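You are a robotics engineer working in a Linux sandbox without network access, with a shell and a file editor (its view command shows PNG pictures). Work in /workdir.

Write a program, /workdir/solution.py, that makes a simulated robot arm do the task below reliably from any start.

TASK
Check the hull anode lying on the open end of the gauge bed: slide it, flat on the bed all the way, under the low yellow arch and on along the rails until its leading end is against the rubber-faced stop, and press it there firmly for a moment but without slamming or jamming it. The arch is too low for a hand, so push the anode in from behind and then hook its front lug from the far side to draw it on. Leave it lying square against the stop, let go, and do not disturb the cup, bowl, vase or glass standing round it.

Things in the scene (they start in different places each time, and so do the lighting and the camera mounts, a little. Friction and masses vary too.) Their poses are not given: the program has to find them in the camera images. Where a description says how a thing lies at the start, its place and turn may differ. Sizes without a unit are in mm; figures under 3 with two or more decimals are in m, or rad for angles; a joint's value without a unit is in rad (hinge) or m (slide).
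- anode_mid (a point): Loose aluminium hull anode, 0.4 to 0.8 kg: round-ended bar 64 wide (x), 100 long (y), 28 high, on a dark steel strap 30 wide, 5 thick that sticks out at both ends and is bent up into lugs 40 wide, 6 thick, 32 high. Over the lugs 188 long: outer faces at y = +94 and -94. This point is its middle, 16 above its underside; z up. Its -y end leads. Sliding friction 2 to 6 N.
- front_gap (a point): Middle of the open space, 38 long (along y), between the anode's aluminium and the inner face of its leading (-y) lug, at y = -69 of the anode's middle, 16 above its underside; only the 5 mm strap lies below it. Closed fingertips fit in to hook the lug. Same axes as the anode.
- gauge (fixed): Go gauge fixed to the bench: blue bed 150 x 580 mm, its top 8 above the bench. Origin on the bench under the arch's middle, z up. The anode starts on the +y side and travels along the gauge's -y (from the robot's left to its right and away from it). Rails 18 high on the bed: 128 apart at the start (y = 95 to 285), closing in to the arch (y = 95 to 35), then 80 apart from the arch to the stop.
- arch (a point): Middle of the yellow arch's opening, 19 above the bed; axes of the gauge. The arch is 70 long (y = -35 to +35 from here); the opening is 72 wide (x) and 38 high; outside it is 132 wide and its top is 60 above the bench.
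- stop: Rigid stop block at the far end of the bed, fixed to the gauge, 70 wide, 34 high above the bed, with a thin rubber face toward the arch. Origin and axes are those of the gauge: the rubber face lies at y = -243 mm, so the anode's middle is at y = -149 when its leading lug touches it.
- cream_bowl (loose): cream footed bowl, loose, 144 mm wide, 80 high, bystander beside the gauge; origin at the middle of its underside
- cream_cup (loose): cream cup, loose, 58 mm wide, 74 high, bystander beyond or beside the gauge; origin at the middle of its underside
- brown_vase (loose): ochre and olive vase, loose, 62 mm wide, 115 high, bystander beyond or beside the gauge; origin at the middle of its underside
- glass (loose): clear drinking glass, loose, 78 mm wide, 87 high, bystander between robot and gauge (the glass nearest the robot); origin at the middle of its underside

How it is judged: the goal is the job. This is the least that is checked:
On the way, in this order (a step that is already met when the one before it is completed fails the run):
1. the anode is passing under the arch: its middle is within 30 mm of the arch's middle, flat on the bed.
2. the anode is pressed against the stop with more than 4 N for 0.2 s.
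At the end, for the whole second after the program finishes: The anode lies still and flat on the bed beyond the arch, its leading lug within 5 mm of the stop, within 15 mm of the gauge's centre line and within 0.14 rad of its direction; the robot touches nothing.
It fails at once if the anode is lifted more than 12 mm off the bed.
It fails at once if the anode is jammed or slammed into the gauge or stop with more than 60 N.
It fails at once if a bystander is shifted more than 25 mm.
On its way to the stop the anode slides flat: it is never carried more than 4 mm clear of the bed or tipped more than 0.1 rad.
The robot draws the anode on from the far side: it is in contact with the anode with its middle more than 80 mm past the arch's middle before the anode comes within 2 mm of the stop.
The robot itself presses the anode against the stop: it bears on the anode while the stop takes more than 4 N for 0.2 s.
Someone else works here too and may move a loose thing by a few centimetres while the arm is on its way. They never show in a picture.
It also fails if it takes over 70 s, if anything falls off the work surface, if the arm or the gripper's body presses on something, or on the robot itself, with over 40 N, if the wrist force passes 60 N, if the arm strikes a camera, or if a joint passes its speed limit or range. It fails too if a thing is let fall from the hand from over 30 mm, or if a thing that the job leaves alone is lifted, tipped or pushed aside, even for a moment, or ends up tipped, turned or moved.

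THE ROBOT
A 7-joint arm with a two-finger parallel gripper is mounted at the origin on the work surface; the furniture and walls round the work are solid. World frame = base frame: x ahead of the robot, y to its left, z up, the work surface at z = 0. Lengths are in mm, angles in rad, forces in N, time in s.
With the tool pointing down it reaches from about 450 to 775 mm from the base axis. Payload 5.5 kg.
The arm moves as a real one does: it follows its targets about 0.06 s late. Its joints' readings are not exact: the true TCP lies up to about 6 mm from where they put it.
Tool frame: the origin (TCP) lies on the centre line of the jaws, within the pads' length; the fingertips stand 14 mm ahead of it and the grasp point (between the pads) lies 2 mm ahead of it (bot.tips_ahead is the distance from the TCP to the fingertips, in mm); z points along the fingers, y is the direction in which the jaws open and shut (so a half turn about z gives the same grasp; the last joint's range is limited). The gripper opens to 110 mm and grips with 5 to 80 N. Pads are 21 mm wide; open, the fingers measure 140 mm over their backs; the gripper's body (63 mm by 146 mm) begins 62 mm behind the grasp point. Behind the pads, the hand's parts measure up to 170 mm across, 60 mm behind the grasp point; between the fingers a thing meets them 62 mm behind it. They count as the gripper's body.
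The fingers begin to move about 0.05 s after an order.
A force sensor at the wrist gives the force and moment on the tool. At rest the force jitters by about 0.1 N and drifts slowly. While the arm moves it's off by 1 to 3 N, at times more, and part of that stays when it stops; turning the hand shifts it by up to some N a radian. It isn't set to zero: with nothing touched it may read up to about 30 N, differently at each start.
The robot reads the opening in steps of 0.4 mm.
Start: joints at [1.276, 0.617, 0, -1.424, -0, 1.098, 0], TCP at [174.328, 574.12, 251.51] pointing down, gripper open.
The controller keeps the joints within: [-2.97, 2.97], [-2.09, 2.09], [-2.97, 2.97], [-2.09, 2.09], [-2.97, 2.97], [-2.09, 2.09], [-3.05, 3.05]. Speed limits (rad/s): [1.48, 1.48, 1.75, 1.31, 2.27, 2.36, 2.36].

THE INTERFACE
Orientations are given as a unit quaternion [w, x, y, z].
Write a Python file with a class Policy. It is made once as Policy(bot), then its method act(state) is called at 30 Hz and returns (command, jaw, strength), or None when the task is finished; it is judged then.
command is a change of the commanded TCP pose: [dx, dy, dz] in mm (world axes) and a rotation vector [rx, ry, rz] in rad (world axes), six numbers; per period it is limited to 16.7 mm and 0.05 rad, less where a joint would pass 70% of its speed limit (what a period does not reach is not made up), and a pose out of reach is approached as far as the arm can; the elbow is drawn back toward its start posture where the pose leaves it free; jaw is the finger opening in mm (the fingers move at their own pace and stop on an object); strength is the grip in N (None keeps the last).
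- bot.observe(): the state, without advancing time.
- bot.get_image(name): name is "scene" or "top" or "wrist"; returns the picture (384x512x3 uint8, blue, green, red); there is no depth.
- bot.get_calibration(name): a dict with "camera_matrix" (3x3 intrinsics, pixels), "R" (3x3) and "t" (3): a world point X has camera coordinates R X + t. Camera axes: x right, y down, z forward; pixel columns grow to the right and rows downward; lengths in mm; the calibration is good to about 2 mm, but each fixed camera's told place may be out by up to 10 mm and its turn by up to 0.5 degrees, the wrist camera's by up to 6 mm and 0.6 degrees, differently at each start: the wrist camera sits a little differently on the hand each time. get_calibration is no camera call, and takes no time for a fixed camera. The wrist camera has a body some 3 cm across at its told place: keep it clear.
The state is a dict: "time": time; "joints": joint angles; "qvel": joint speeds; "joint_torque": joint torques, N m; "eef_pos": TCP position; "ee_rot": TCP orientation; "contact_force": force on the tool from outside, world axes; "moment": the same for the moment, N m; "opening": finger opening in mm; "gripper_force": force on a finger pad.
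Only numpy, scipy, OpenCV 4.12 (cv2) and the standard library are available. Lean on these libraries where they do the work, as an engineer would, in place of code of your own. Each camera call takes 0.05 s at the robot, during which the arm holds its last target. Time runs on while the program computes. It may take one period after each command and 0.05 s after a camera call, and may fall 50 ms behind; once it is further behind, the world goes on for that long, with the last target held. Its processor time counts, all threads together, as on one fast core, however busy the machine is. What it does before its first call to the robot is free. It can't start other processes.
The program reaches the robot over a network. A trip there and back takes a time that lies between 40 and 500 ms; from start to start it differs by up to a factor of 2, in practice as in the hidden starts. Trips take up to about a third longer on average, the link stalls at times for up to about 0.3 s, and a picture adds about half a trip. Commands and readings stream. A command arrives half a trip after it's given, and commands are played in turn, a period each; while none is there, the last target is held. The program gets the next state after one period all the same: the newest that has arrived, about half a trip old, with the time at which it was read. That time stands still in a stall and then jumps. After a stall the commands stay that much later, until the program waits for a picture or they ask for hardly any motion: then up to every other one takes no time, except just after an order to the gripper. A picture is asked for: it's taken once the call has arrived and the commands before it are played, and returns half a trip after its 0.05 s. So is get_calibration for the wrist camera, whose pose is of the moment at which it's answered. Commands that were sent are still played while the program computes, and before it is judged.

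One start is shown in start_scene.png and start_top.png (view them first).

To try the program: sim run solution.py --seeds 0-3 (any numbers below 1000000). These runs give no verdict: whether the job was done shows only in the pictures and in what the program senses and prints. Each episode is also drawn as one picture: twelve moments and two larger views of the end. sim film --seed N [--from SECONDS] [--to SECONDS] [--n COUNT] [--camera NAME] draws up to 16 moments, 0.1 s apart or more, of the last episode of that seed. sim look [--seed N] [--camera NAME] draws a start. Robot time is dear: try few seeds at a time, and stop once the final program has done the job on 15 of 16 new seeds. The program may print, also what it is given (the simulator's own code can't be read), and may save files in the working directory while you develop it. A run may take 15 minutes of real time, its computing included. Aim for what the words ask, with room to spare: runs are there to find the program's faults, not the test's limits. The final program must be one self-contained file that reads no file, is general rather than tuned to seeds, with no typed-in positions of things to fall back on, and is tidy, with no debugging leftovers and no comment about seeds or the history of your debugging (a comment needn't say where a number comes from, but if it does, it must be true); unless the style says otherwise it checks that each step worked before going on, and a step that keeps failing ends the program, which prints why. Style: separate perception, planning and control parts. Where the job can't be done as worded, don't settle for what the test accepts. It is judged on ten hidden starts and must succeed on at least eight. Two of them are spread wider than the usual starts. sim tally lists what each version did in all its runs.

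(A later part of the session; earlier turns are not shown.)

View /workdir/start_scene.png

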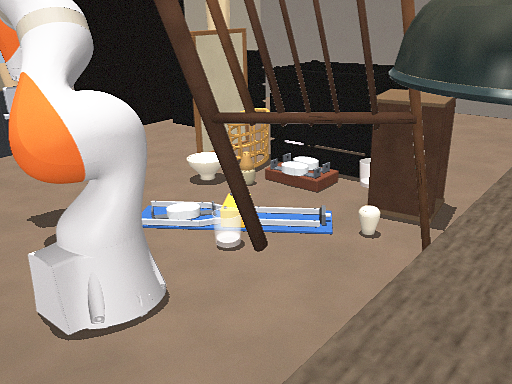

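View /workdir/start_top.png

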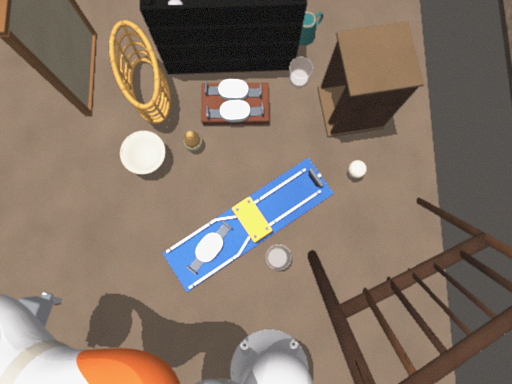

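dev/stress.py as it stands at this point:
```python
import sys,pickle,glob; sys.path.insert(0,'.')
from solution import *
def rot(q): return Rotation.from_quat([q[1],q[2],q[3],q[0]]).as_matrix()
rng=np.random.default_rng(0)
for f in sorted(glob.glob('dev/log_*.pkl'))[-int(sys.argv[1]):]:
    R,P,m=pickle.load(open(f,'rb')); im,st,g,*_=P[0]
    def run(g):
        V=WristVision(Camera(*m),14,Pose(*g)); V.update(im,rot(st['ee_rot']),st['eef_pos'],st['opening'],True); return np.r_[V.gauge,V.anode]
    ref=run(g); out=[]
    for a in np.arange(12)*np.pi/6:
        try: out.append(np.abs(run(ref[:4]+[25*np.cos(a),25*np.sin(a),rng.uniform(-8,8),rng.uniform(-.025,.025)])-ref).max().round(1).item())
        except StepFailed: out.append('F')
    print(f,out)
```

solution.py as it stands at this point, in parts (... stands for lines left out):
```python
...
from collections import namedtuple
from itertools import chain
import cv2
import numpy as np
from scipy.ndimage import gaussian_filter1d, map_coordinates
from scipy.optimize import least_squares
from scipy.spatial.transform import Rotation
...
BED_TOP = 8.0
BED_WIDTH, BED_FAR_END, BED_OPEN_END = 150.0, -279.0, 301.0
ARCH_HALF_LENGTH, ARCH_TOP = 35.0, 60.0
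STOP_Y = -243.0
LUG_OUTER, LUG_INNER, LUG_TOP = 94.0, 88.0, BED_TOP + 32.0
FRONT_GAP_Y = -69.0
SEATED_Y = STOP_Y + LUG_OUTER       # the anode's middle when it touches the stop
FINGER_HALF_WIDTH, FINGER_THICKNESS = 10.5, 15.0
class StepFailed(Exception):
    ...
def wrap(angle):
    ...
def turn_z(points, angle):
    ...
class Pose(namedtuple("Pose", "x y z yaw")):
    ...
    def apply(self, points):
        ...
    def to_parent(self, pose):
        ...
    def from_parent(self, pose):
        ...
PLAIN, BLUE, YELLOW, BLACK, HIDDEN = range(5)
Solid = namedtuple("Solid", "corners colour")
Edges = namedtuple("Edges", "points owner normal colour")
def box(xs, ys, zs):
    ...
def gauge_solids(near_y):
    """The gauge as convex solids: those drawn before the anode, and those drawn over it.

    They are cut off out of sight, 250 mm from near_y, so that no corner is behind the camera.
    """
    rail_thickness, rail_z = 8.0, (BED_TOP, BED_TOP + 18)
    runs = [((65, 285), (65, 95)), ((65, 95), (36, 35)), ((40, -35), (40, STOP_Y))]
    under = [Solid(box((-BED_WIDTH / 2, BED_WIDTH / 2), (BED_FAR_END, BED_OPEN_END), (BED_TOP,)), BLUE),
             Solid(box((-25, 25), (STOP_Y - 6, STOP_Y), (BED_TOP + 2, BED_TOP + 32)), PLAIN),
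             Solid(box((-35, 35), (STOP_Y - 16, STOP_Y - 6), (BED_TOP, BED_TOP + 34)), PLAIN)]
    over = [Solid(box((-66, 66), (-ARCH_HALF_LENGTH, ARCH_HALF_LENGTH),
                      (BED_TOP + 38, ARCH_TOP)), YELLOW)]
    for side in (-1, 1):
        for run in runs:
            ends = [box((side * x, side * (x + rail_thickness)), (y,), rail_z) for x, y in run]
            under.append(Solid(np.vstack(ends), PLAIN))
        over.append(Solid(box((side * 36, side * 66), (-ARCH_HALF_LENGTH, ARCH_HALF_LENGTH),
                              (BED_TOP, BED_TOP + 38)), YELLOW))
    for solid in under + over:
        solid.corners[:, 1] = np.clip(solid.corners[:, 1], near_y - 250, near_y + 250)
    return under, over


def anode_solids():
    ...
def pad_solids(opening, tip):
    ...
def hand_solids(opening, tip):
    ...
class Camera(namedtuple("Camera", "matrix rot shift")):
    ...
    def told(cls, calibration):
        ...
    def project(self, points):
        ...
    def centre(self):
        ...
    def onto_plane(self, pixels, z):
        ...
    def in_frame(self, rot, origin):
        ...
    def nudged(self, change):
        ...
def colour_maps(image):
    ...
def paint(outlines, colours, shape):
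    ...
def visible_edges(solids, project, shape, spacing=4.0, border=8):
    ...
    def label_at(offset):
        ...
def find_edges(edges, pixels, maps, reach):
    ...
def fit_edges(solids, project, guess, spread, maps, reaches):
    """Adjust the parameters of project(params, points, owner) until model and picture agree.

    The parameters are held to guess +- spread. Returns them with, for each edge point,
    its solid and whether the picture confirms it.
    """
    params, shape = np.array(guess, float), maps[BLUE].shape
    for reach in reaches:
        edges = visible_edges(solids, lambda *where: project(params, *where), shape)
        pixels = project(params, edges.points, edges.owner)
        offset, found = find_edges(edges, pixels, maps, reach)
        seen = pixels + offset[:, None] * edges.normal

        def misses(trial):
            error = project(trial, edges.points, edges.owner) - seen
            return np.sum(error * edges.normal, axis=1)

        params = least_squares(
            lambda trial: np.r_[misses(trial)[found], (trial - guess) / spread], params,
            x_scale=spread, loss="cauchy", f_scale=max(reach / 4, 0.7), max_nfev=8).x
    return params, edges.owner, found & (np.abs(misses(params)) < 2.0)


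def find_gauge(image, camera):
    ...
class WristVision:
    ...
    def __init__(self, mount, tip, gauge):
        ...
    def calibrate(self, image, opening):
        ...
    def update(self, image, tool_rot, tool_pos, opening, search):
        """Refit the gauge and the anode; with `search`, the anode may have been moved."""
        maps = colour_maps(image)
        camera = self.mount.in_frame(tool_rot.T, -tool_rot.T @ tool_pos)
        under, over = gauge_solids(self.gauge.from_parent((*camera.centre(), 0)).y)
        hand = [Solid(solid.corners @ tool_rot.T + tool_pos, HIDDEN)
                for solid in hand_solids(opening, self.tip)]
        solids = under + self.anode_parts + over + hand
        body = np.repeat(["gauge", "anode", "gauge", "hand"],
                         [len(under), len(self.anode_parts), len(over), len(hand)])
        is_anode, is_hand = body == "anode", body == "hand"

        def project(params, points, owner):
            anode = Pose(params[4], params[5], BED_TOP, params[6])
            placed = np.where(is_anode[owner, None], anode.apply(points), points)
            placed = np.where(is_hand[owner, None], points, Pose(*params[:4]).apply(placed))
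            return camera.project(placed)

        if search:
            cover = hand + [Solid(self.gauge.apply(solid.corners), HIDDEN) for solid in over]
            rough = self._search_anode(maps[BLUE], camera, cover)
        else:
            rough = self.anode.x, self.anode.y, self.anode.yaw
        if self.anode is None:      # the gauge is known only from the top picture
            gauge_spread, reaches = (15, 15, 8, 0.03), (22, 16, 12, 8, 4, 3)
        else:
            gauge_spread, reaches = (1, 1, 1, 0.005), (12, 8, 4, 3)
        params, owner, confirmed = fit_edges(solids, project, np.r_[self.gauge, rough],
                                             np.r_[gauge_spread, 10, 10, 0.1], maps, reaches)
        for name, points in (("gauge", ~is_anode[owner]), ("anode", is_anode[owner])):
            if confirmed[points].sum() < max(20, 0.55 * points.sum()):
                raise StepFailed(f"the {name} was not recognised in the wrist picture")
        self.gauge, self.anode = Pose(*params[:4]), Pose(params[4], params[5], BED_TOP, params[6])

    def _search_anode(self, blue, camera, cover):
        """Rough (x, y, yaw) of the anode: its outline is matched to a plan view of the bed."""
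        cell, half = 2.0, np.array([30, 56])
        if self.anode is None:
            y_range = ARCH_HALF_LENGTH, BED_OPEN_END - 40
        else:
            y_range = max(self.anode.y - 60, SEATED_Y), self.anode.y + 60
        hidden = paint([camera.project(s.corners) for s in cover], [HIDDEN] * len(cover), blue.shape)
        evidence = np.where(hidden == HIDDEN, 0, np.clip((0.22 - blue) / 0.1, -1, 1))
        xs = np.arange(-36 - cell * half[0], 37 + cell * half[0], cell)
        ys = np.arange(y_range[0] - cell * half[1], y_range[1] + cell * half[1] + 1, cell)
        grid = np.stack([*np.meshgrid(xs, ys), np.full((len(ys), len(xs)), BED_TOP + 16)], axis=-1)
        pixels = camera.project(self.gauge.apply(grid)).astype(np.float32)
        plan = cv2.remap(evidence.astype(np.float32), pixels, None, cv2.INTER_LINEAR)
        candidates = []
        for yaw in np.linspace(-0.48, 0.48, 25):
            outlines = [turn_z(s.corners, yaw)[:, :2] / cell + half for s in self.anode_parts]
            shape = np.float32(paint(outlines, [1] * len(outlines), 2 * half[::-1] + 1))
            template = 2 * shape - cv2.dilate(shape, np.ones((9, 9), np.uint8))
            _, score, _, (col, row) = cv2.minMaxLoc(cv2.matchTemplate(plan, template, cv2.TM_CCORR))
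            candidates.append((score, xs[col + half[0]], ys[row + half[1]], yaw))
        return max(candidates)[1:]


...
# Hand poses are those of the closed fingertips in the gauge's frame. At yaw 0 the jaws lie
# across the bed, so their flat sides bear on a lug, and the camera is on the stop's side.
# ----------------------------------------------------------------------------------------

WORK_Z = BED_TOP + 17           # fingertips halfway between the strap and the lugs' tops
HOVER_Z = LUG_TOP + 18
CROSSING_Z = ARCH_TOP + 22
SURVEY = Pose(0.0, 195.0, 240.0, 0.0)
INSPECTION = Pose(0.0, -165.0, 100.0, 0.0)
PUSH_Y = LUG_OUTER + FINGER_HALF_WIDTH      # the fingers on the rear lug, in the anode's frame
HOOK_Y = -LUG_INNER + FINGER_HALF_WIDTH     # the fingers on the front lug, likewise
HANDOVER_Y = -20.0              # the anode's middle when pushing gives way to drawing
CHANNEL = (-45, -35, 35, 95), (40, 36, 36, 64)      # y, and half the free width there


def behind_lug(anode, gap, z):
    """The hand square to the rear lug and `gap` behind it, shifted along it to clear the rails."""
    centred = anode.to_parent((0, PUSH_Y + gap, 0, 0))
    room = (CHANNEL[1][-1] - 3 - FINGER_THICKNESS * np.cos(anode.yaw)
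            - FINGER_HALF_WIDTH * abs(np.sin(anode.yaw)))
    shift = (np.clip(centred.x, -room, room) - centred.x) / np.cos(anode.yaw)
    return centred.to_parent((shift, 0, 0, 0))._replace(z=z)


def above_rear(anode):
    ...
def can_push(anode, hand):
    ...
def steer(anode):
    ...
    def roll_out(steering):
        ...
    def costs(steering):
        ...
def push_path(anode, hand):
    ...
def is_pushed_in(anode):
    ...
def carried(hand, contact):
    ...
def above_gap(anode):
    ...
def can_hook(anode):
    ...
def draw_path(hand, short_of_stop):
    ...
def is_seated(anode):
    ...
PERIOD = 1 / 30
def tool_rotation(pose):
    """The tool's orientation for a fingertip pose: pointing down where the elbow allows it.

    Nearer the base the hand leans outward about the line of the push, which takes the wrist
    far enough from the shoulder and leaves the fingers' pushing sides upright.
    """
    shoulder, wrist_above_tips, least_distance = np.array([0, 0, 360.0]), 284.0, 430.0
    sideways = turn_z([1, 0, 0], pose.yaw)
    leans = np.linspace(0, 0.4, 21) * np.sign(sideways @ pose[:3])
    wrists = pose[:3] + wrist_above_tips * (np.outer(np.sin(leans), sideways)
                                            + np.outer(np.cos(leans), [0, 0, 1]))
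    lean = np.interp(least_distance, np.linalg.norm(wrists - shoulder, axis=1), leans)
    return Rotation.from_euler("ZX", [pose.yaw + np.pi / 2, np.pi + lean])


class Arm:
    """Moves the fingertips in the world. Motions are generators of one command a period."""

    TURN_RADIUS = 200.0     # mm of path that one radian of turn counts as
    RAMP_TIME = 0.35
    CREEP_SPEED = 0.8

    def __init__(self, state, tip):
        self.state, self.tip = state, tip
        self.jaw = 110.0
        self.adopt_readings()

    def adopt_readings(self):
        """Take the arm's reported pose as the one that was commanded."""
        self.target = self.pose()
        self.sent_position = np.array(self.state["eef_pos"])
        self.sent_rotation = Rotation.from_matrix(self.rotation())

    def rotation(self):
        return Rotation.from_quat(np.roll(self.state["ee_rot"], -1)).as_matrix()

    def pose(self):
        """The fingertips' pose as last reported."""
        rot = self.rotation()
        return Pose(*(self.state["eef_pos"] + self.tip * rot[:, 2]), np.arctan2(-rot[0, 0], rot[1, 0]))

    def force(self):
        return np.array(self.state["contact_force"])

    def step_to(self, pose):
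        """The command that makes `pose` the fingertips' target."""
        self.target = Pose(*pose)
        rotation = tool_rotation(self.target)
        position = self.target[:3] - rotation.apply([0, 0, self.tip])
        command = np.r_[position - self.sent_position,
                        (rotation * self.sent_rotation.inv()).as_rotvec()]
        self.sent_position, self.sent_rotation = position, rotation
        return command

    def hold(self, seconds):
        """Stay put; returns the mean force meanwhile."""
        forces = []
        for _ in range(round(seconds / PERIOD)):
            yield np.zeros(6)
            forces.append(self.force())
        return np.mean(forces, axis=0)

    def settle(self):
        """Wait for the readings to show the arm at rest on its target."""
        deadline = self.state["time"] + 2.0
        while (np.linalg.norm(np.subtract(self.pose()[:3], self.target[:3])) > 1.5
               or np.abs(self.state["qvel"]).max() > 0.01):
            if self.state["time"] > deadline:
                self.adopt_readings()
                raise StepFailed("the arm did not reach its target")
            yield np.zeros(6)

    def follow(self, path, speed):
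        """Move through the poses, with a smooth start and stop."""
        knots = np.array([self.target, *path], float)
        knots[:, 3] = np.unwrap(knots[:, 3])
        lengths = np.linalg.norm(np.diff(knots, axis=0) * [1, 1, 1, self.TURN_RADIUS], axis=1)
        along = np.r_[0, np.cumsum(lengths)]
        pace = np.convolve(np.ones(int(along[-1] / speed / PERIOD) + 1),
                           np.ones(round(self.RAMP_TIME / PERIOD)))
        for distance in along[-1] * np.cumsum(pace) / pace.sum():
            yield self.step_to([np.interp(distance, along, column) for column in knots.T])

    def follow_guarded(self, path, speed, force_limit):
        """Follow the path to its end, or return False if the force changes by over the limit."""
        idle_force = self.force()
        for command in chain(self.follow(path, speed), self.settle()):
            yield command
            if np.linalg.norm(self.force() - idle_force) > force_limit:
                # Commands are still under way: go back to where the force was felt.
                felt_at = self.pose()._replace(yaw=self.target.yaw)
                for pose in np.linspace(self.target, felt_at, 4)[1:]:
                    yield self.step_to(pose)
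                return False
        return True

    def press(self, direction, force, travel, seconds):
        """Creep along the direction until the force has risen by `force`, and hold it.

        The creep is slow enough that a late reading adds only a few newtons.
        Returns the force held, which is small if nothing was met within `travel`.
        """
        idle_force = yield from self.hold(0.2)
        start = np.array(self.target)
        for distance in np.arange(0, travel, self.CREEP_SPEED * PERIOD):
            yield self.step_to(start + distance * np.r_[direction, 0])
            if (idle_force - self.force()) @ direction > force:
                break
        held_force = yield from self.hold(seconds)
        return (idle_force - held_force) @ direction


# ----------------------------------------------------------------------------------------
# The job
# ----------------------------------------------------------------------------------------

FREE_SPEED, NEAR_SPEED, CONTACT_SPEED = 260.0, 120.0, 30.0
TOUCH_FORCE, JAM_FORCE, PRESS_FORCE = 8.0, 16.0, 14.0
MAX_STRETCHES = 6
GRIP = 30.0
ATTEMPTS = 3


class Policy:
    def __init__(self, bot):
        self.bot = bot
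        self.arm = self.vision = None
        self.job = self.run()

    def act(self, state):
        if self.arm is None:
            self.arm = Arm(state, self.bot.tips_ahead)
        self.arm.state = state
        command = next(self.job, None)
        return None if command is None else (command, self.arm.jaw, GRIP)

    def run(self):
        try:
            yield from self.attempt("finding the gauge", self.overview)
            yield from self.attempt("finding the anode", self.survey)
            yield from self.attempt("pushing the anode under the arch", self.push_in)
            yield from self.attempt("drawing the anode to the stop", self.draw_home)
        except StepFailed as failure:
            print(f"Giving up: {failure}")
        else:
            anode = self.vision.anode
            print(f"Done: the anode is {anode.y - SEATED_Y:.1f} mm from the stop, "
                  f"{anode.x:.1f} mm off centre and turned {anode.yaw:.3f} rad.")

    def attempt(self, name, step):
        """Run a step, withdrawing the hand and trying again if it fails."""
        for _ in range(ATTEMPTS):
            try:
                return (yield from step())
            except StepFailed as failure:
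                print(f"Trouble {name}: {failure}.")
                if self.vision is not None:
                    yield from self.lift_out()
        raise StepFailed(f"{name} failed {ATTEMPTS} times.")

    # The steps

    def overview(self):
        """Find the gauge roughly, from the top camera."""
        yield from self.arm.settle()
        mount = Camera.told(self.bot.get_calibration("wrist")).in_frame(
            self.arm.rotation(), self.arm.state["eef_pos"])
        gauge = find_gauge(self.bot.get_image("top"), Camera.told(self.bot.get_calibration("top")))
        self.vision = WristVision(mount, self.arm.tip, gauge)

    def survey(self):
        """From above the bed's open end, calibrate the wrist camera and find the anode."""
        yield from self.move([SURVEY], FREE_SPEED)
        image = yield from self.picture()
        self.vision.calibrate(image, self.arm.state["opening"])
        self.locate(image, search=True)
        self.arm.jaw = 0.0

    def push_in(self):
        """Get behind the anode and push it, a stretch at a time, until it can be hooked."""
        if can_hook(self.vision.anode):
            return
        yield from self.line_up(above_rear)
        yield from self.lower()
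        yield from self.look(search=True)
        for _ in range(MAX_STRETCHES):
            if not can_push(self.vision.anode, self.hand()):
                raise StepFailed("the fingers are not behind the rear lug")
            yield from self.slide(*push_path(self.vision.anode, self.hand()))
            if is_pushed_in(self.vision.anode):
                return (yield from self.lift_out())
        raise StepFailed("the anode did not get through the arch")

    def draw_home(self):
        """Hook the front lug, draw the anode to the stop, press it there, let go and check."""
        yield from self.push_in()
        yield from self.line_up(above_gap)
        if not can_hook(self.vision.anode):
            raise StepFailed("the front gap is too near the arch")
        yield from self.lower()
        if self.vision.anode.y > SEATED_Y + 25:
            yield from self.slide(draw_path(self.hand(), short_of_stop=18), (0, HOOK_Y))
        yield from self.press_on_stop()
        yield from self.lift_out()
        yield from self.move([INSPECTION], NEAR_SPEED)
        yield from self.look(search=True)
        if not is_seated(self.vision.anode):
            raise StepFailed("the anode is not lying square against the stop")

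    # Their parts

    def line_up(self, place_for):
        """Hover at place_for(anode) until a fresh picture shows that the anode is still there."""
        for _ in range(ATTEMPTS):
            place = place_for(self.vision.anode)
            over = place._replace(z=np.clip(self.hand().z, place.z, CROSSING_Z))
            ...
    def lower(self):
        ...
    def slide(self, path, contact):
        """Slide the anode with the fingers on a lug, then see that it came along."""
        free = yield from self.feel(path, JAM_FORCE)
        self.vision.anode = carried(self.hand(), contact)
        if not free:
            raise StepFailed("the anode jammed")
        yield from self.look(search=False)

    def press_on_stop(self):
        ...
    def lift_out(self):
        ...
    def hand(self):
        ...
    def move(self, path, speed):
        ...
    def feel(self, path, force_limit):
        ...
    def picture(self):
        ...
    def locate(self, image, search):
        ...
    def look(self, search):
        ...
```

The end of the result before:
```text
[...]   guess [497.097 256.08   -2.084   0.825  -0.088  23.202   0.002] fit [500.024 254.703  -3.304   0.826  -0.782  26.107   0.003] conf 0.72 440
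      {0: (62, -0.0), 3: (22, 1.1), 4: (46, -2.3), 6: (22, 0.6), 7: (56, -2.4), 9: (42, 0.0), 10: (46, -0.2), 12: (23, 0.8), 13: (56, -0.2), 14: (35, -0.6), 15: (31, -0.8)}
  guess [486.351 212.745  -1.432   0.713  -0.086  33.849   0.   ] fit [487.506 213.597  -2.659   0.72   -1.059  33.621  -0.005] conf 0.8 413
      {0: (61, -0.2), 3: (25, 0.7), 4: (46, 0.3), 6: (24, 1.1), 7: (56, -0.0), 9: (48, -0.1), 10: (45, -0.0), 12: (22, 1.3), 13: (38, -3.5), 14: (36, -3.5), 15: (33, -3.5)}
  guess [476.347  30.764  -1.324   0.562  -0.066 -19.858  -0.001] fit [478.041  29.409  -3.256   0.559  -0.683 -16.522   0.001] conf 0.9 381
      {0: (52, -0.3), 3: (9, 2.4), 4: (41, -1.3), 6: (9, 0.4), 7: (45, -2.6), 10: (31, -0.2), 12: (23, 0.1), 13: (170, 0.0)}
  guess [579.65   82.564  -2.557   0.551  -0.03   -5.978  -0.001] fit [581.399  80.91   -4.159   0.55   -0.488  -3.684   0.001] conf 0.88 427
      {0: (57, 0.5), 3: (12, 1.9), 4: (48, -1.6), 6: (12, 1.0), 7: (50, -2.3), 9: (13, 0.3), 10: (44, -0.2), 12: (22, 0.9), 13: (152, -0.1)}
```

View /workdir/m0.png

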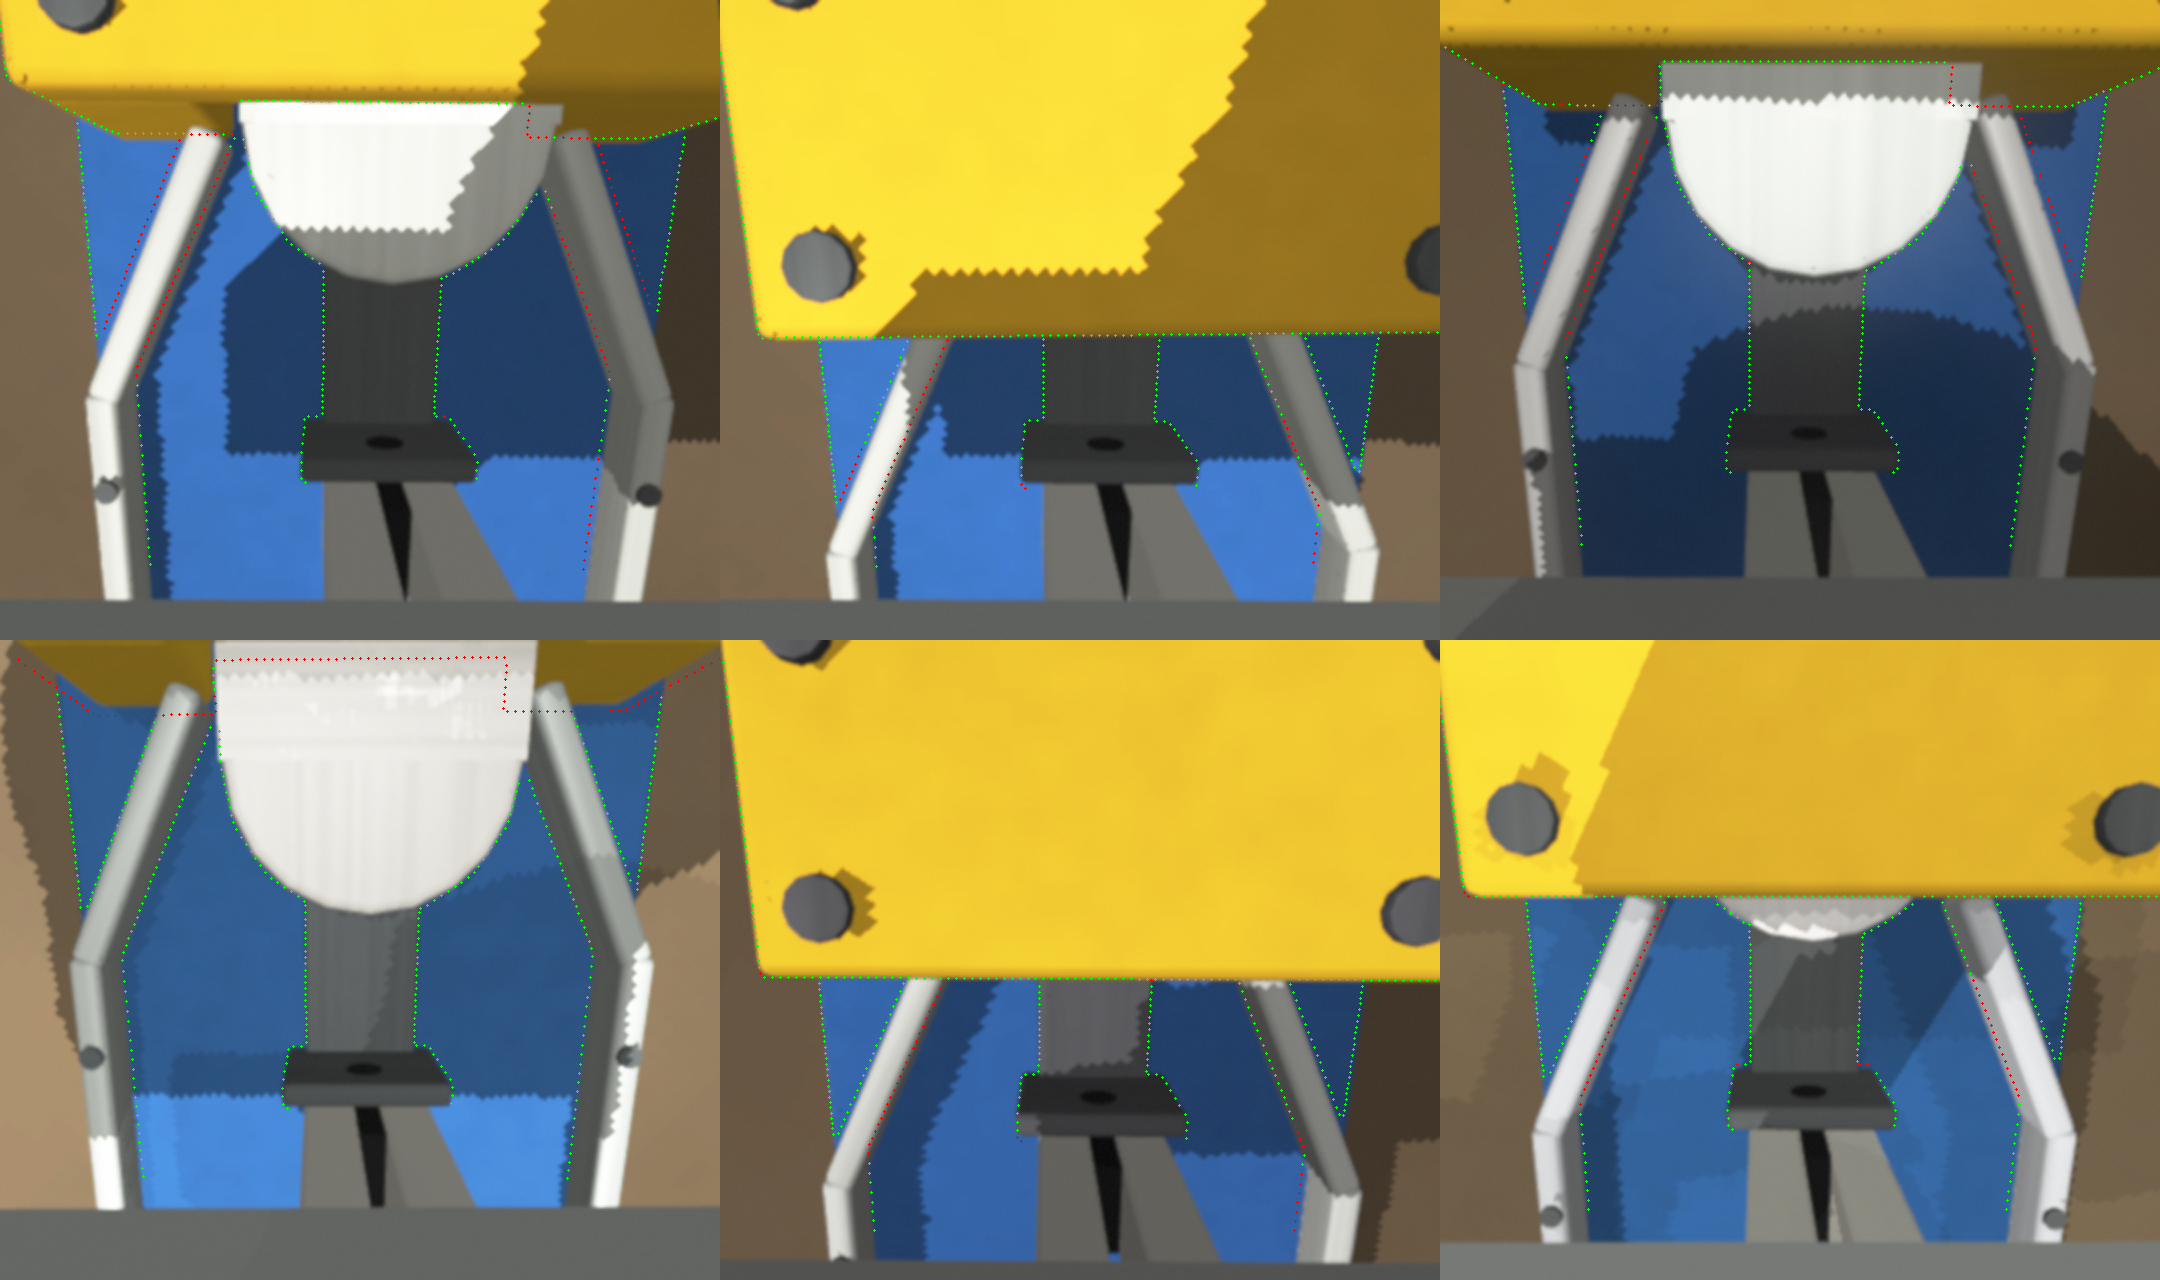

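```bash
cd /workdir; python3 - <<'E'
s=open('solution.py').read()
def rep(a,b):
    global s
    assert s.count(a)==1,a
    s=s.replace(a,b)
def between(a,b,new):
    global s
    i=s.index(a); j=s.index(b,i) if b else len(s); s=s[:i]+new+s[j:]
between("    rail_thickness, rail_z =","    for solid in under + over","""    arch_y, roof_z = (-ARCH_HALF_LENGTH, ARCH_HALF_LENGTH), BED_TOP + 38
    rails = [((65, 285), (65, 95)), ((64, 95), (34.5, 35)), ((40, -35), (40, STOP_Y))]
    bed = box((-BED_WIDTH / 2, BED_WIDTH / 2), (BED_FAR_END, BED_OPEN_END), (BED_TOP,))
    rubber = box((-25, 25), (STOP_Y - 6, STOP_Y), (BED_TOP + 2, BED_TOP + 32))
    block = box((-35, 35), (STOP_Y - 16, STOP_Y - 6), (BED_TOP, BED_TOP + 34))
    under = [Solid(bed, BLUE), Solid(rubber, PLAIN), Solid(block, PLAIN)]
    for side in (-1, 1):
        under.append(Solid(box((side * 36, side * 66), arch_y, (BED_TOP, roof_z)), YELLOW))
        for rail in rails:
            ends = [box((side * x, side * (x + 8)), (y,), (BED_TOP, BED_TOP + 18)) for x, y in rail]
            under.append(Solid(np.vstack(ends), PLAIN))
    over = [Solid(box((-66, 66), arch_y, (roof_z, ARCH_TOP)), YELLOW)]
""")
rep("np.abs(misses(params)) < 2.0","np.abs(misses(params)) < 2.5")
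rep("(40, 36, 36, 64)","(40, 36, 35, 64)")
between("    def settle(self)","            if self.state[\"time\"] > deadline",'''    def distance(self, a, b):
        """How far apart two poses are, with a turn counted as path."""
        change = np.subtract(a, b)
        return np.linalg.norm([*change[:3], self.TURN_RADIUS * wrap(change[3])])

    def settle(self):
        """Wait for the readings to show the hand on its target."""
        deadline = self.state["time"] + 2.5
        while self.distance(self.pose(), self.target) > 1.3:
''')
rep('''        lengths = np.linalg.norm(np.diff(knots, axis=0) * [1, 1, 1, self.TURN_RADIUS], axis=1)
        along = np.r_[0, np.cumsum(lengths)]
''','''        along = np.cumsum([0, *map(self.distance, knots, knots[1:])])
''')
rep('''SURVEY = Pose(0.0, 195.0, 240.0, 0.0)
''','')
rep('''def behind_lug(''','''def viewpoint(anode):
    """A place high enough to see the whole anode or, before it is found, the bed's open end."""
    y = (ARCH_HALF_LENGTH + BED_OPEN_END) / 2 if anode is None else anode.y
    return Pose(0.0, y + 28, 240.0, 0.0)


def behind_lug(''')
rep("self.move([SURVEY], FREE_SPEED)","self.move([viewpoint(None)], FREE_SPEED)")
between("    def attempt(self","    # The steps",'''    def attempt(self, name, step, recover=None):
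        """Run a step; if it fails, recover and try again."""
        for count in range(ATTEMPTS):
            try:
                if count and recover:
                    yield from recover()
                return (yield from step())
            except StepFailed as failure:
                print(f"Trouble {name}: {failure}.")
                if recover:
                    yield from self.lift_out()
        raise StepFailed(f"{name} failed {ATTEMPTS} times.")

''')
rep('self.push_in)\n','self.push_in, self.review)\n')
rep('self.draw_home)\n','self.draw_home, self.review)\n')
rep('''    # Their parts
''','''    def review(self):
        """After a failure, find the anode afresh from high up, where the fingers hide little."""
        yield from self.move([viewpoint(self.vision.anode)], FREE_SPEED)
        yield from self.look(search=True)

    # Their parts
''')
rep('''        free = yield from self.feel(path, JAM_FORCE)
        self.vision.anode = carried(self.hand(), contact)
        if not free:
            raise StepFailed("the anode jammed")
''','''        try:
            if not (yield from self.feel(path, JAM_FORCE)):
                raise StepFailed("the anode jammed")
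        finally:
            self.vision.anode = carried(self.hand(), contact)
''')
open('solution.py','w').write(s)
E
python3 dev/replay.py 2158628:0,1,2,3,4,5,6,7,8,9 2158715:7 2158713:7 | cut -c1-260 | grep -v '{'; python3 dev/stress.py 3;  cat solution.py dev/tail.py dev/inject.py > dev/try.py; sim run dev/try.py --seeds 11
```

```text
  guess [499.089 127.138   0.      0.841  10.    159.      0.36 ] fit [510.913 134.996  -2.758   0.837  -4.294 161.233   0.367] conf 0.99 346
  guess [510.185 135.622  -4.153   0.837 -10.    162.302   0.32 ] fit [509.863 133.485  -2.078   0.836  -3.964 160.682   0.372] conf 1.0 290
  guess [509.863 133.485  -2.078   0.836  -8.    164.682   0.32 ] fit [509.872 133.284  -1.466   0.836  -3.856 160.706   0.372] conf 0.99 323
  guess [509.872 133.284  -1.466   0.836   9.889 133.66    0.015] fit [509.906 133.313  -1.664   0.837   9.758 133.053   0.016] conf 1.0 290
  guess [509.906 133.313  -1.664   0.837   8.053  81.529  -0.189] fit [508.52  135.599  -1.863   0.838   7.502  78.47   -0.189] conf 1.0 314
  guess [506.73  137.183  -1.847   0.838  -0.034  16.659  -0.   ] fit [509.586 135.548  -2.863   0.833  -0.697  19.658   0.006] conf 0.98 419
  guess [509.586 135.559  -2.96    0.832  -0.44  -20.     -0.012] fit [509.146 136.762  -3.145   0.834  -1.274 -20.271  -0.016] conf 0.99 367
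  guess [509.107 136.824  -3.233   0.833   2.    -22.324  -0.04 ] fit [508.281 141.804  -2.971   0.835  -1.153 -24.018  -0.028] conf 0.99 450
  guess [ 508.192  141.886   -2.969    0.835   -0.    -131.       0.   ] fit [ 511.916  140.256   -3.702    0.834   -1.715 -126.341   -0.004] conf 0.95 383
  guess [ 511.916  140.256   -3.702    0.834    0.    -149.       0.   ] fit [ 511.521  140.52    -3.768    0.835   -0.157 -148.7     -0.01 ] conf 0.97 436
  guess [497.097 256.08   -2.084   0.825  -0.088  23.202   0.002] fit [500.045 254.701  -3.269   0.825  -0.808  26.111   0.004] conf 0.99 426
  guess [486.351 212.745  -1.432   0.713  -0.086  33.849   0.   ] fit [489.112 211.461  -2.76    0.718  -0.953  36.318  -0.003] conf 0.99 374
dev/log_2158713.pkl [0.0, 0.0, 0.0, 0.0, 0.0, 0.0, 0.0, 0.0, 0.0, 0.0, 0.0, 0.0]
dev/log_2158715.pkl [0.0, 0.0, 0.0, 0.0, 0.0, 0.0, 0.0, 0.0, 0.0, 0.0, 0.0, 0.0]
dev/log_2158730.pkl [0.0, 0.0, 0.0, 0.1, 0.0, 0.1, 0.0, 0.0, 0.0, 0.0, 0.0, 0.0]
seed 11: ran (32.67 s, 0.53 s of it while the program computed)
  peaks (forces smoothed over 0.04 s; joint_speed as a share of its limit): {'wrist_N': 2.23, 'joint_speed': 0.35}
  printed:
    3.3 G (477.1 25.8 -3.0 0.559) A (-5.6 165.5 8.0 0.239) H in A (5.5 37.0 235.0 -0.238) (1.0, 349, [4.0, 159.0, 0.24])
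    5.6 G (477.5 26.8 -1.8 0.558) A (-4.6 164.5 8.0 0.246) H in A (27.7 77.5 48.7 -0.246) (0.99, 304, [-6.0, 168.55, 0.24])
    The anode is not where it was; lining up again.
    6.8 G (478.5 25.6 -2.2 0.559) A (-4.9 165.5 8.0 0.245) H in A (0.1 117.0 50.4 0.001) (1.0, 298, [-6.0, 166.52, 0.24])
    9.0 G (478.9 25.7 -1.5 0.559) A (-4.7 165.7 8.0 0.247) H in A (-0.3 116.5 16.4 -0.002) (0.98, 339, [-6.0, 169.47, 0.24])
    12.9 G (478.8 25.6 -1.1 0.560) A (7.6 122.2 8.0 -0.020) H in A (0.7 105.1 16.6 -0.010) (1.0, 292, [7.09, 122.79, -0.03])
    16.4 G (477.6 28.5 -1.3 0.561) A (3.7 63.7 8.0 -0.084) H in A (0.1 105.1 17.2 -0.012) (0.99, 364, [3.08, 67.39, -0.09])
    20.3 G (478.1 29.4 -3.2 0.560) A (-0.9 -18.1 8.0 -0.002) H in A (-0.2 103.3 18.8 0.002) (0.99, 379, [-0.06, -18.82, -0.0])
    24.1 G (478.1 29.4 -3.2 0.560) A (-0.9 -53.1 8.0 -0.002) H in A (-0.0 -69.0 74.0 0.000) (0.9, 446, [-10.0, -71.11, -0.48])
    Trouble drawing the anode to the stop: the anode was not recognised in the wrist picture.
    25.5 G (475.1 32.2 -3.2 0.560) A (-0.5 -22.8 8.0 0.003) H in A (1.5 -6.3 232.0 -0.003) (0.98, 382, [0.0, -19.11, -0.04])
    27.6 G (475.1 32.2 -3.2 0.560) A (-0.5 -22.8 8.0 0.003) H in A (-0.0 -69.0 74.0 0.000) (0.91, 452, [30.0, -32.77, -0.4])
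    Trouble drawing the anode to the stop: the anode was not recognised in the wrist picture.
    29.1 G (475.5 30.9 -3.6 0.560) A (-0.5 -21.6 8.0 0.002) H in A (0.9 28.1 232.4 -0.003) (1.0, 426, [0.0, -22.77, 0.0])
    31.3 G (475.5 30.9 -3.6 0.560) A (-0.5 -21.6 8.0 0.002) H in A (-0.0 -69.0 74.0 0.000) (0.91, 450, [30.0, -31.56, -0.4])
    Trouble drawing the anode to the stop: the anode was not recognised in the wrist picture.
    Giving up: drawing the anode to the stop failed 3 times.
    /workdir/dev/log_2159900.pkl maxq [1.28 0.75 0.48 2.04 0.27 1.1  1.54] r 391.0 600.0
seed 11 drawn, picture: /workdir/pics/film_19_11.png
1 run
```

```bash
cd /workdir; python3 dev/replay.py 2159900:7,8,9 >/dev/null; python3 -c "
import pickle,numpy as np,cv2
R,P,_=pickle.load(open('dev/log_2159900.pkl','rb')); im=P[9][0].astype(float)+4
b=(im[...,0]-im[...,2])/(im[...,0]+im[...,2]); v=cv2.resize(np.uint8(np.clip((0.22-b)/.1,-1,1)*127+128)[:320,100:460],None,fx=2,fy=2)
cv2.imwrite('m0.png',np.hstack([cv2.imread('m0.png')[:,720:],cv2.cvtColor(v,8)]))"
```

View /workdir/m0.png

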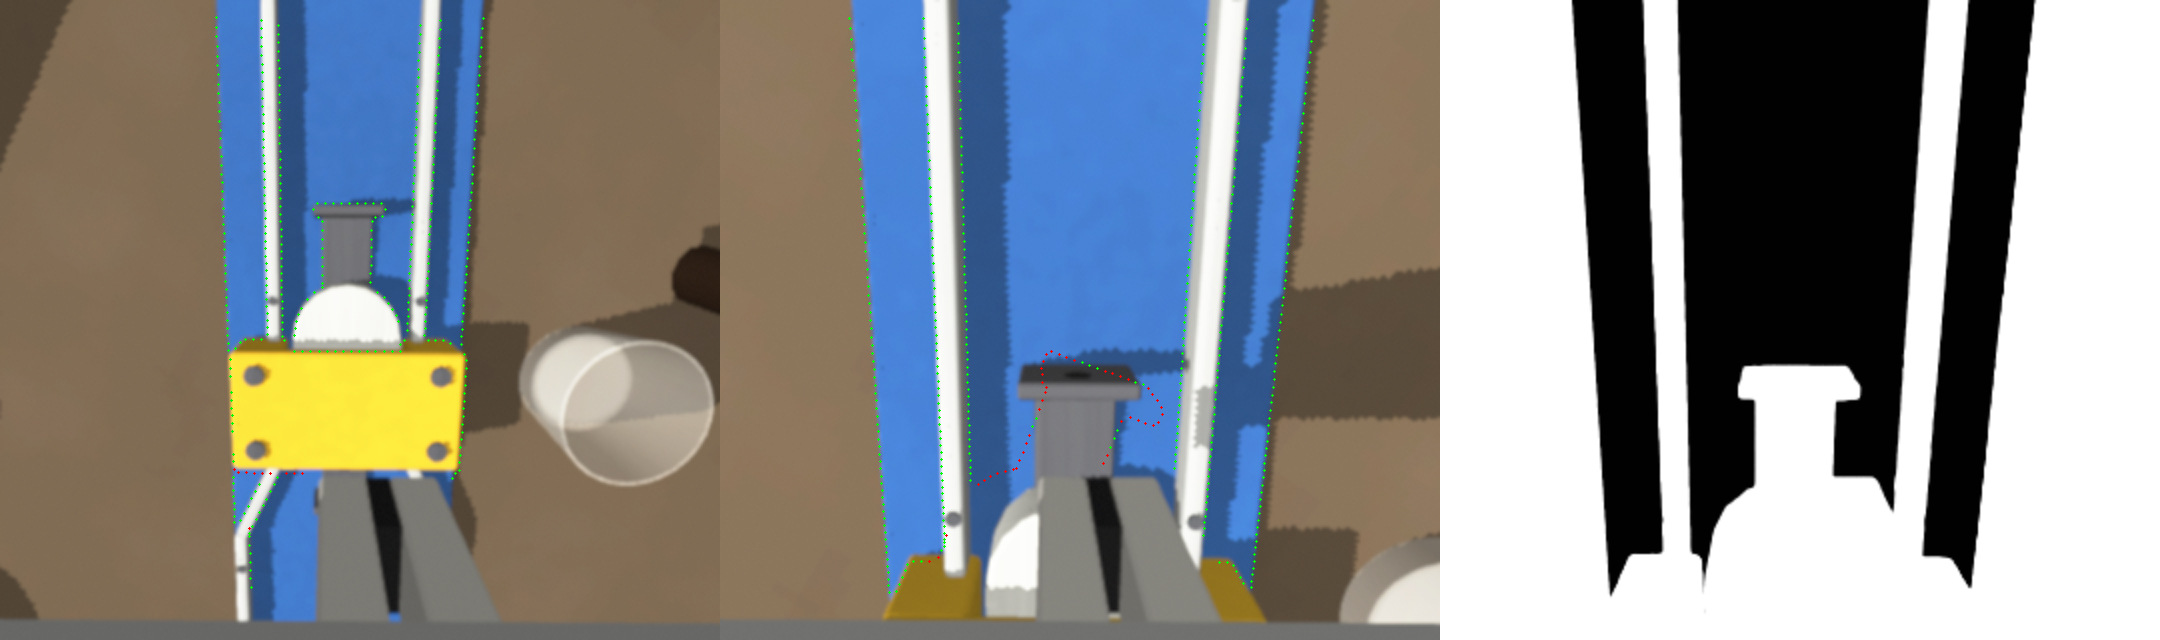

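```bash
cd /workdir; python3 - <<'E'
s=open('solution.py').read()
def rep(a,b):
    global s
    assert s.count(a)==1,a
    s=s.replace(a,b)
rep('''            cover = hand + [Solid(self.gauge.apply(solid.corners), HIDDEN) for solid in over]
            rough = self._search_anode(maps[BLUE], camera, cover)
''','''            scenery = [Solid(self.gauge.apply(s.corners), s.colour) for s in under + over] + hand
            rough = self._search_anode(maps[BLUE], camera, scenery)
''')
rep("def _search_anode(self, blue, camera, cover):","def _search_anode(self, blue, camera, scenery):")
rep('''        hidden = paint([camera.project(s.corners) for s in cover], [HIDDEN] * len(cover), blue.shape)
        evidence = np.where(hidden == HIDDEN, 0, np.clip((0.22 - blue) / 0.1, -1, 1))
''','''        # Where bare bed is expected, anything but blue speaks for the anode and blue against it.
        expected = paint([camera.project(s.corners) for s in scenery],
                         [s.colour for s in scenery], blue.shape)
        bare_bed = cv2.erode(np.uint8(expected == BLUE), np.ones((5, 5), np.uint8))
        evidence = bare_bed * np.clip((0.22 - blue) / 0.1, -1, 1)
''')
open('solution.py','w').write(s)
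E
cat > dev/stress2.py <<'E'
import sys,pickle,glob; sys.path.insert(0,'.')
import solution as S
from solution import *
def rot(q): return Rotation.from_quat([q[1],q[2],q[3],q[0]]).as_matrix()
rng=np.random.default_rng(0); o=S.fit_edges; L={}
def fe(solids,project,guess,*a):
    r=o(solids,project,guess,*a); an=(r[1]>=11)&(r[1]<15); L.update(g=guess[4:],n=r[2][an].sum(),fa=r[2][an].mean(),fg=r[2][~an].mean()); return r
S.fit_edges=fe
for f in sorted(glob.glob('dev/log_*.pkl')):
    R,P,m=pickle.load(open(f,'rb'))
    if len(P[0])<5: continue
    out=[]
    for im,st,g,an,search in P[1:]:
        res=[]
        for k in range(4):
            d=(k>0)*rng.uniform(-1,1,7)*([3,3,2,.005,10,40,.1] if search else [3,3,1,.005,3,3,.04])
            V=WristVision(Camera(*m),14,Pose(*(g+d[:4]))); V.anode=Pose(an[0]+d[4],an[1]+d[5],8,an[3]+d[6])
            try: V.update(im,rot(st['ee_rot']),st['eef_pos'],st['opening'],search); res.append(V.gauge.to_parent(V.anode))
            except StepFailed: res.append([np.nan]*4)
            if k==0: info='%d/%.2f/%.2f'%(L['n'],L['fa'],L['fg'])+('[%.2f]'%abs(L['g'][2]-V.anode.yaw) if search else '')
        out.append(info+' %.1f'%np.ptp(np.array(res)*[1,1,0,100],axis=0).max())
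    print(f[8:15],' | '.join(out))
E
python3 dev/stress.py 12; python3 dev/stress2.py
```

```text
dev/log_2151753.pkl [0.0, 0.0, 0.0, 0.0, 0.0, 0.0, 0.0, 0.0, 0.0, 0.0, 0.0, 0.0]
dev/log_2154248.pkl [0.0, 0.0, 0.0, 0.0, 0.0, 0.0, 0.0, 0.0, 0.0, 0.0, 0.0, 0.0]
dev/log_2154528.pkl [0.0, 0.0, 0.0, 0.0, 0.0, 0.0, 0.0, 0.0, 0.0, 0.0, 0.0, 0.0]
dev/log_2154808.pkl [0.0, 0.0, 0.0, 0.0, 0.0, 0.0, 0.0, 0.0, 0.0, 0.0, 0.0, 0.0]
dev/log_2156659.pkl [0.0, 0.0, 0.0, 0.0, 0.0, 0.0, 0.0, 0.0, 0.0, 0.0, 0.0, 0.0]
dev/log_2157303.pkl [0.0, 0.0, 0.0, 0.0, 0.0, 0.0, 0.0, 0.0, 0.0, 0.0, 0.0, 0.0]
dev/log_2158070.pkl [0.0, 0.0, 0.0, 0.0, 0.0, 0.0, 0.0, 0.0, 0.0, 0.0, 0.0, 0.0]
dev/log_2158628.pkl [0.0, 0.0, 0.0, 0.0, 0.0, 0.0, 0.0, 0.0, 0.0, 0.0, 0.0, 0.0]
dev/log_2158713.pkl [0.0, 0.0, 0.0, 0.0, 0.0, 0.0, 0.0, 0.0, 0.0, 0.0, 0.0, 0.0]
dev/log_2158715.pkl [0.0, 0.0, 0.0, 0.0, 0.0, 0.0, 0.0, 0.0, 0.0, 0.0, 0.0, 0.0]
dev/log_2158730.pkl [0.0, 0.0, 0.0, 0.0, 0.1, 0.0, 0.0, 0.0, 0.0, 0.0, 0.0, 0.0]
dev/log_2159900.pkl [0.0, 0.0, 0.0, 0.0, 0.0, 0.0, 0.0, 0.0, 0.0, 0.0, 0.0, 0.1]
2150732 133/1.00/0.99[0.01] 0.0 | 150/0.97/1.00[0.01] 0.0 | 145/1.00/1.00 0.2 | 138/1.00/1.00 1.1 | 48/0.92/0.98 0.3 | 51/0.98/0.99[0.00] 0.0 | 18/0.95/0.98 nan | 52/0.95/0.98[0.01] 0.0 | 17/0.94/0.98 nan | 54/0.98/0.98[0.01] 0.0 | 16/0.89/0.98 nan
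2150747 135/1.00/0.99[0.02] 0.0 | 155/0.99/0.97[0.02] 0.0 | 141/0.97/1.00 0.0 | 135/0.99/1.00 0.0 | 48/0.96/1.00 0.0 | 52/0.95/1.00[0.03] 0.0 | 36/0.95/0.97 6.3 | 54/0.95/0.98[0.00] 0.0 | 16/0.84/0.97 nan | 47/1.00/0.98[0.00] 1.3 | 17/0.85/0.97 nan
2151728 132/1.00/0.99[0.01] 0.0 | 154/1.00/1.00[0.01] 0.0 | 147/1.00/1.00 0.0 | 141/1.00/1.00 nan | 58/1.00/0.98 nan | 54/1.00/1.00[0.04] 1.1 | 35/0.95/0.98 nan | 75/1.00/0.97[0.00] 0.0
2151753 126/1.00/1.00[0.02] 0.0 | 142/0.95/1.00[0.02] 0.0 | 139/1.00/0.99 0.0 | 134/1.00/1.00 0.1 | 51/0.98/1.00 0.2 | 50/1.00/1.00[0.00] 0.0 | 32/0.91/0.98 nan | 73/1.00/0.98[0.01] 0.0
2154248 
2154528 
2154808 
2156659 123/1.00/0.98[0.14] 0.0 | 137/0.97/0.97[0.14] 0.0 | 132/0.92/1.00 0.0 | 146/1.00/1.00 0.0 | 130/0.96/1.00 0.0 | 52/0.96/1.00 0.1 | 51/1.00/1.00[0.04] 0.0 | 34/0.94/0.98 0.1 | 77/1.00/0.98[0.01] 0.0
2157303 134/1.00/1.00[0.05] 0.0 | 148/0.97/0.99[0.05] 0.0 | 143/1.00/1.00 0.0 | 142/1.00/1.00 0.0 | 77/1.00/0.99 0.0 | 50/0.96/1.00 0.0 | 54/1.00/1.00[0.04] 0.0 | 34/0.92/0.97 nan | 73/1.00/0.98[0.03] 0.0
2158070 142/0.97/1.00[0.01] 0.0 | 135/1.00/1.00[0.00] 0.0 | 151/0.97/1.00[0.05] 0.0 | 148/0.99/1.00 0.0 | 144/0.99/1.00 0.0 | 51/0.94/1.00 0.0 | 24/0.96/1.00[0.00] 0.0 | 24/0.96/1.00[0.00] nan | 24/0.96/1.00[0.00] nan
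2158628 130/1.00/1.00[0.05] 0.0 | 145/0.99/1.00[0.05] 0.0 | 145/1.00/1.00 0.0 | 145/1.00/1.00 0.0 | 104/1.00/0.98 0.0 | 49/0.96/0.99 0.0 | 54/0.95/0.99[0.01] 0.0 | 34/0.89/0.96 0.3 | 72/1.00/0.96[0.01] 0.0
2158713 124/1.00/1.00[0.02] 0.0 | 136/0.99/0.99[0.06] 0.0 | 115/1.00/0.99[0.01] 0.0 | 129/1.00/0.99[0.02] 0.0 | 150/1.00/1.00[0.02] 0.0 | 142/1.00/1.00 0.0 | 115/1.00/0.98 0.0 | 52/0.96/0.99 0.3 | 48/0.96/1.00[0.01] 0.0 | 33/0.92/0.98 nan | 73/1.00/0.98[0.01] 0.0
2158715 125/1.00/1.00[0.09] 0.0 | 138/0.99/0.99[0.09] 0.0 | 104/0.99/1.00[0.01] 0.0 | 131/1.00/1.00[0.02] 0.0 | 152/1.00/1.00[0.02] 0.0 | 144/1.00/1.00 0.0 | 108/0.99/0.99 0.0 | 49/0.98/1.00 nan | 53/1.00/1.00[0.01] 0.0 | 36/0.97/0.98 1.2 | 73/1.00/0.98[0.01] 0.0
2158730 134/0.99/0.99[0.03] 0.0 | 154/1.00/0.99[0.03] 0.0 | 98/1.00/0.99[0.05] 0.0 | 134/1.00/1.00[0.01] 0.0 | 155/1.00/1.00[0.01] 0.0 | 144/1.00/1.00 0.0 | 81/1.00/0.99 nan | 52/1.00/1.00[0.03] 0.0 | 32/0.91/0.98 0.0 | 76/1.00/0.92[0.03] 0.0
2159900 143/0.98/1.00[0.01] 0.0 | 135/1.00/1.00[0.04] 0.0 | 150/0.96/1.00[0.05] 0.0 | 148/0.99/1.00 0.0 | 144/0.99/1.00 0.0 | 49/0.96/0.99 0.4 | 24/0.96/1.00[0.00] nan | 44/1.00/0.98[0.04] 0.0 | 52/0.98/1.00[0.03] 0.0 | 63/0.98/1.00[0.00] 0.1 | 53/0.98/1.00[0.03] 0.0
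```

```bash
cd /workdir; python3 - <<'E'
s=open('solution.py').read()
def rep(a,b):
    global s
    assert s.count(a)==1,a
    s=s.replace(a,b)
rep('''        if self.anode is None:      # the gauge is known only from the top picture
            gauge_spread, reaches = (15, 15, 8, 0.03), (22, 16, 12, 8, 4, 3)
        else:
            gauge_spread, reaches = (1, 1, 1, 0.005), (12, 8, 4, 3)
''','''        # Until the anode is first found, the gauge is known only from the top picture.
        gauge_spread = (15, 15, 8, 0.03) if self.anode is None else (1, 1, 1, 0.005)
''')
rep('''        params, owner, confirmed = fit_edges(solids, project, np.r_[self.gauge, rough],
                                             np.r_[gauge_spread, 10, 10, 0.1], maps, reaches)
''','''        params, owner, confirmed = fit_edges(
            solids, project, np.r_[self.gauge, rough], np.r_[gauge_spread, 10, 10, 0.1],
            maps, reaches=(22, 16, 12, 8, 4, 3))
''')
rep("SEATED_Y + 25:","SEATED_Y + 40:"); rep("short_of_stop=18","short_of_stop=28")
open('solution.py','w').write(s)
E
python3 dev/stress2.py;  cat solution.py dev/tail.py dev/inject.py > dev/try.py; sim run dev/try.py --seeds 11
```

```text
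seed 11: ran (58.29 s, 0.78 s of it while the program computed)
  peaks (forces smoothed over 0.04 s; joint_speed as a share of its limit): {'wrist_N': 19.32, 'joint_speed': 0.34}
  printed:
    3.3 G (477.1 25.8 -3.0 0.559) A (-5.6 165.5 8.0 0.239) H in A (5.5 37.0 235.0 -0.238) (1.0, 349, [4.0, 159.0, 0.24])
    5.6 G (477.5 26.8 -1.8 0.558) A (-4.6 164.5 8.0 0.246) H in A (27.7 77.5 48.7 -0.246) (0.99, 305, [-6.0, 168.55, 0.24])
    The anode is not where it was; lining up again.
    6.9 G (478.5 25.6 -2.2 0.559) A (-4.9 165.5 8.0 0.245) H in A (0.2 117.0 50.4 0.001) (1.0, 298, [-8.0, 166.52, 0.2])
    9.1 G (478.9 25.7 -1.6 0.559) A (-4.7 165.7 8.0 0.247) H in A (-0.4 116.5 16.4 -0.002) (0.98, 340, [-8.0, 169.47, 0.2])
    13.0 G (478.8 25.7 -1.1 0.559) A (7.6 122.1 8.0 -0.020) H in A (0.7 105.1 16.6 -0.010) (1.0, 292, [7.09, 122.77, -0.03])
    16.5 G (477.6 28.5 -1.3 0.561) A (3.7 63.6 8.0 -0.084) H in A (0.1 105.1 17.2 -0.012) (0.99, 363, [3.07, 67.38, -0.09])
    20.4 G (478.1 29.4 -3.2 0.560) A (-1.0 -18.1 8.0 -0.003) H in A (-0.2 103.3 18.8 0.003) (0.99, 379, [-0.06, -18.82, -0.0])
    24.1 G (478.3 30.7 -2.6 0.560) A (-0.3 -17.6 8.0 0.000) H in A (-2.0 -105.4 73.5 -0.004) (1.0, 443, [4.0, -21.05, 0.0])
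    The anode is not where it was; lining up again.
    25.1 G (476.1 33.8 -2.5 0.560) A (0.3 -22.2 8.0 -0.007) H in A (0.1 -68.2 73.9 0.007) (0.99, 475, [2.0, -21.65, -0.04])
    32.0 G (478.9 31.2 -3.5 0.560) A (-0.5 -116.2 8.0 0.003) H in A (-0.6 -78.6 18.0 -0.003) (0.97, 411, [0.0, -121.0, 0.0])
    Pressed against the stop with 15 N.
    Trouble drawing the anode to the stop: injected.
    42.5 G (476.4 31.2 -2.1 0.560) A (0.2 -149.3 8.0 0.001) H in A (1.9 26.7 230.6 -0.001) (0.99, 425, [-2.0, -145.0, 0.0])
    44.8 G (478.9 31.3 -2.9 0.559) A (0.8 -148.5 8.0 -0.009) H in A (-1.9 -68.6 74.9 0.011) (0.99, 308, [12.0, -145.0, -0.12])
    Pressed against the stop with 15 N.
    56.9 G (478.1 31.5 -2.8 0.560) A (1.1 -149.1 8.0 -0.013) H in A (-0.4 -16.4 91.9 0.012) (0.97, 446, [0.0, -149.0, 0.0])
    Done: the anode is -0.1 mm from the stop, 1.1 mm off centre and turned -0.013 rad.
    /workdir/dev/log_2161642.pkl maxq [1.28 0.97 0.48 2.04 0.27 1.1  1.54] r 391.0 620.0
seed 11 drawn, picture: /workdir/pics/film_20_11.png
1 run
Traceback (most recent call last):
  File "/workdir/dev/stress2.py", line 18, in <module>
    try: V.update(im,rot(st['ee_rot']),st['eef_pos'],st['opening'],search); res.append(V.gauge.to_parent(V.anode))
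         ~~~~~~~~^^^^^^^^^^^^^^^^^^^^^^^^^^^^^^^^^^^^^^^^^^^^^^^^^^^^^^^^^
  File "/workdir/solution.py", line 311, in update
    params, owner, confirmed = fit_edges(
                               ~~~~~~~~~^
TypeError: fe() got an unexpected keyword argument 'reaches'
```

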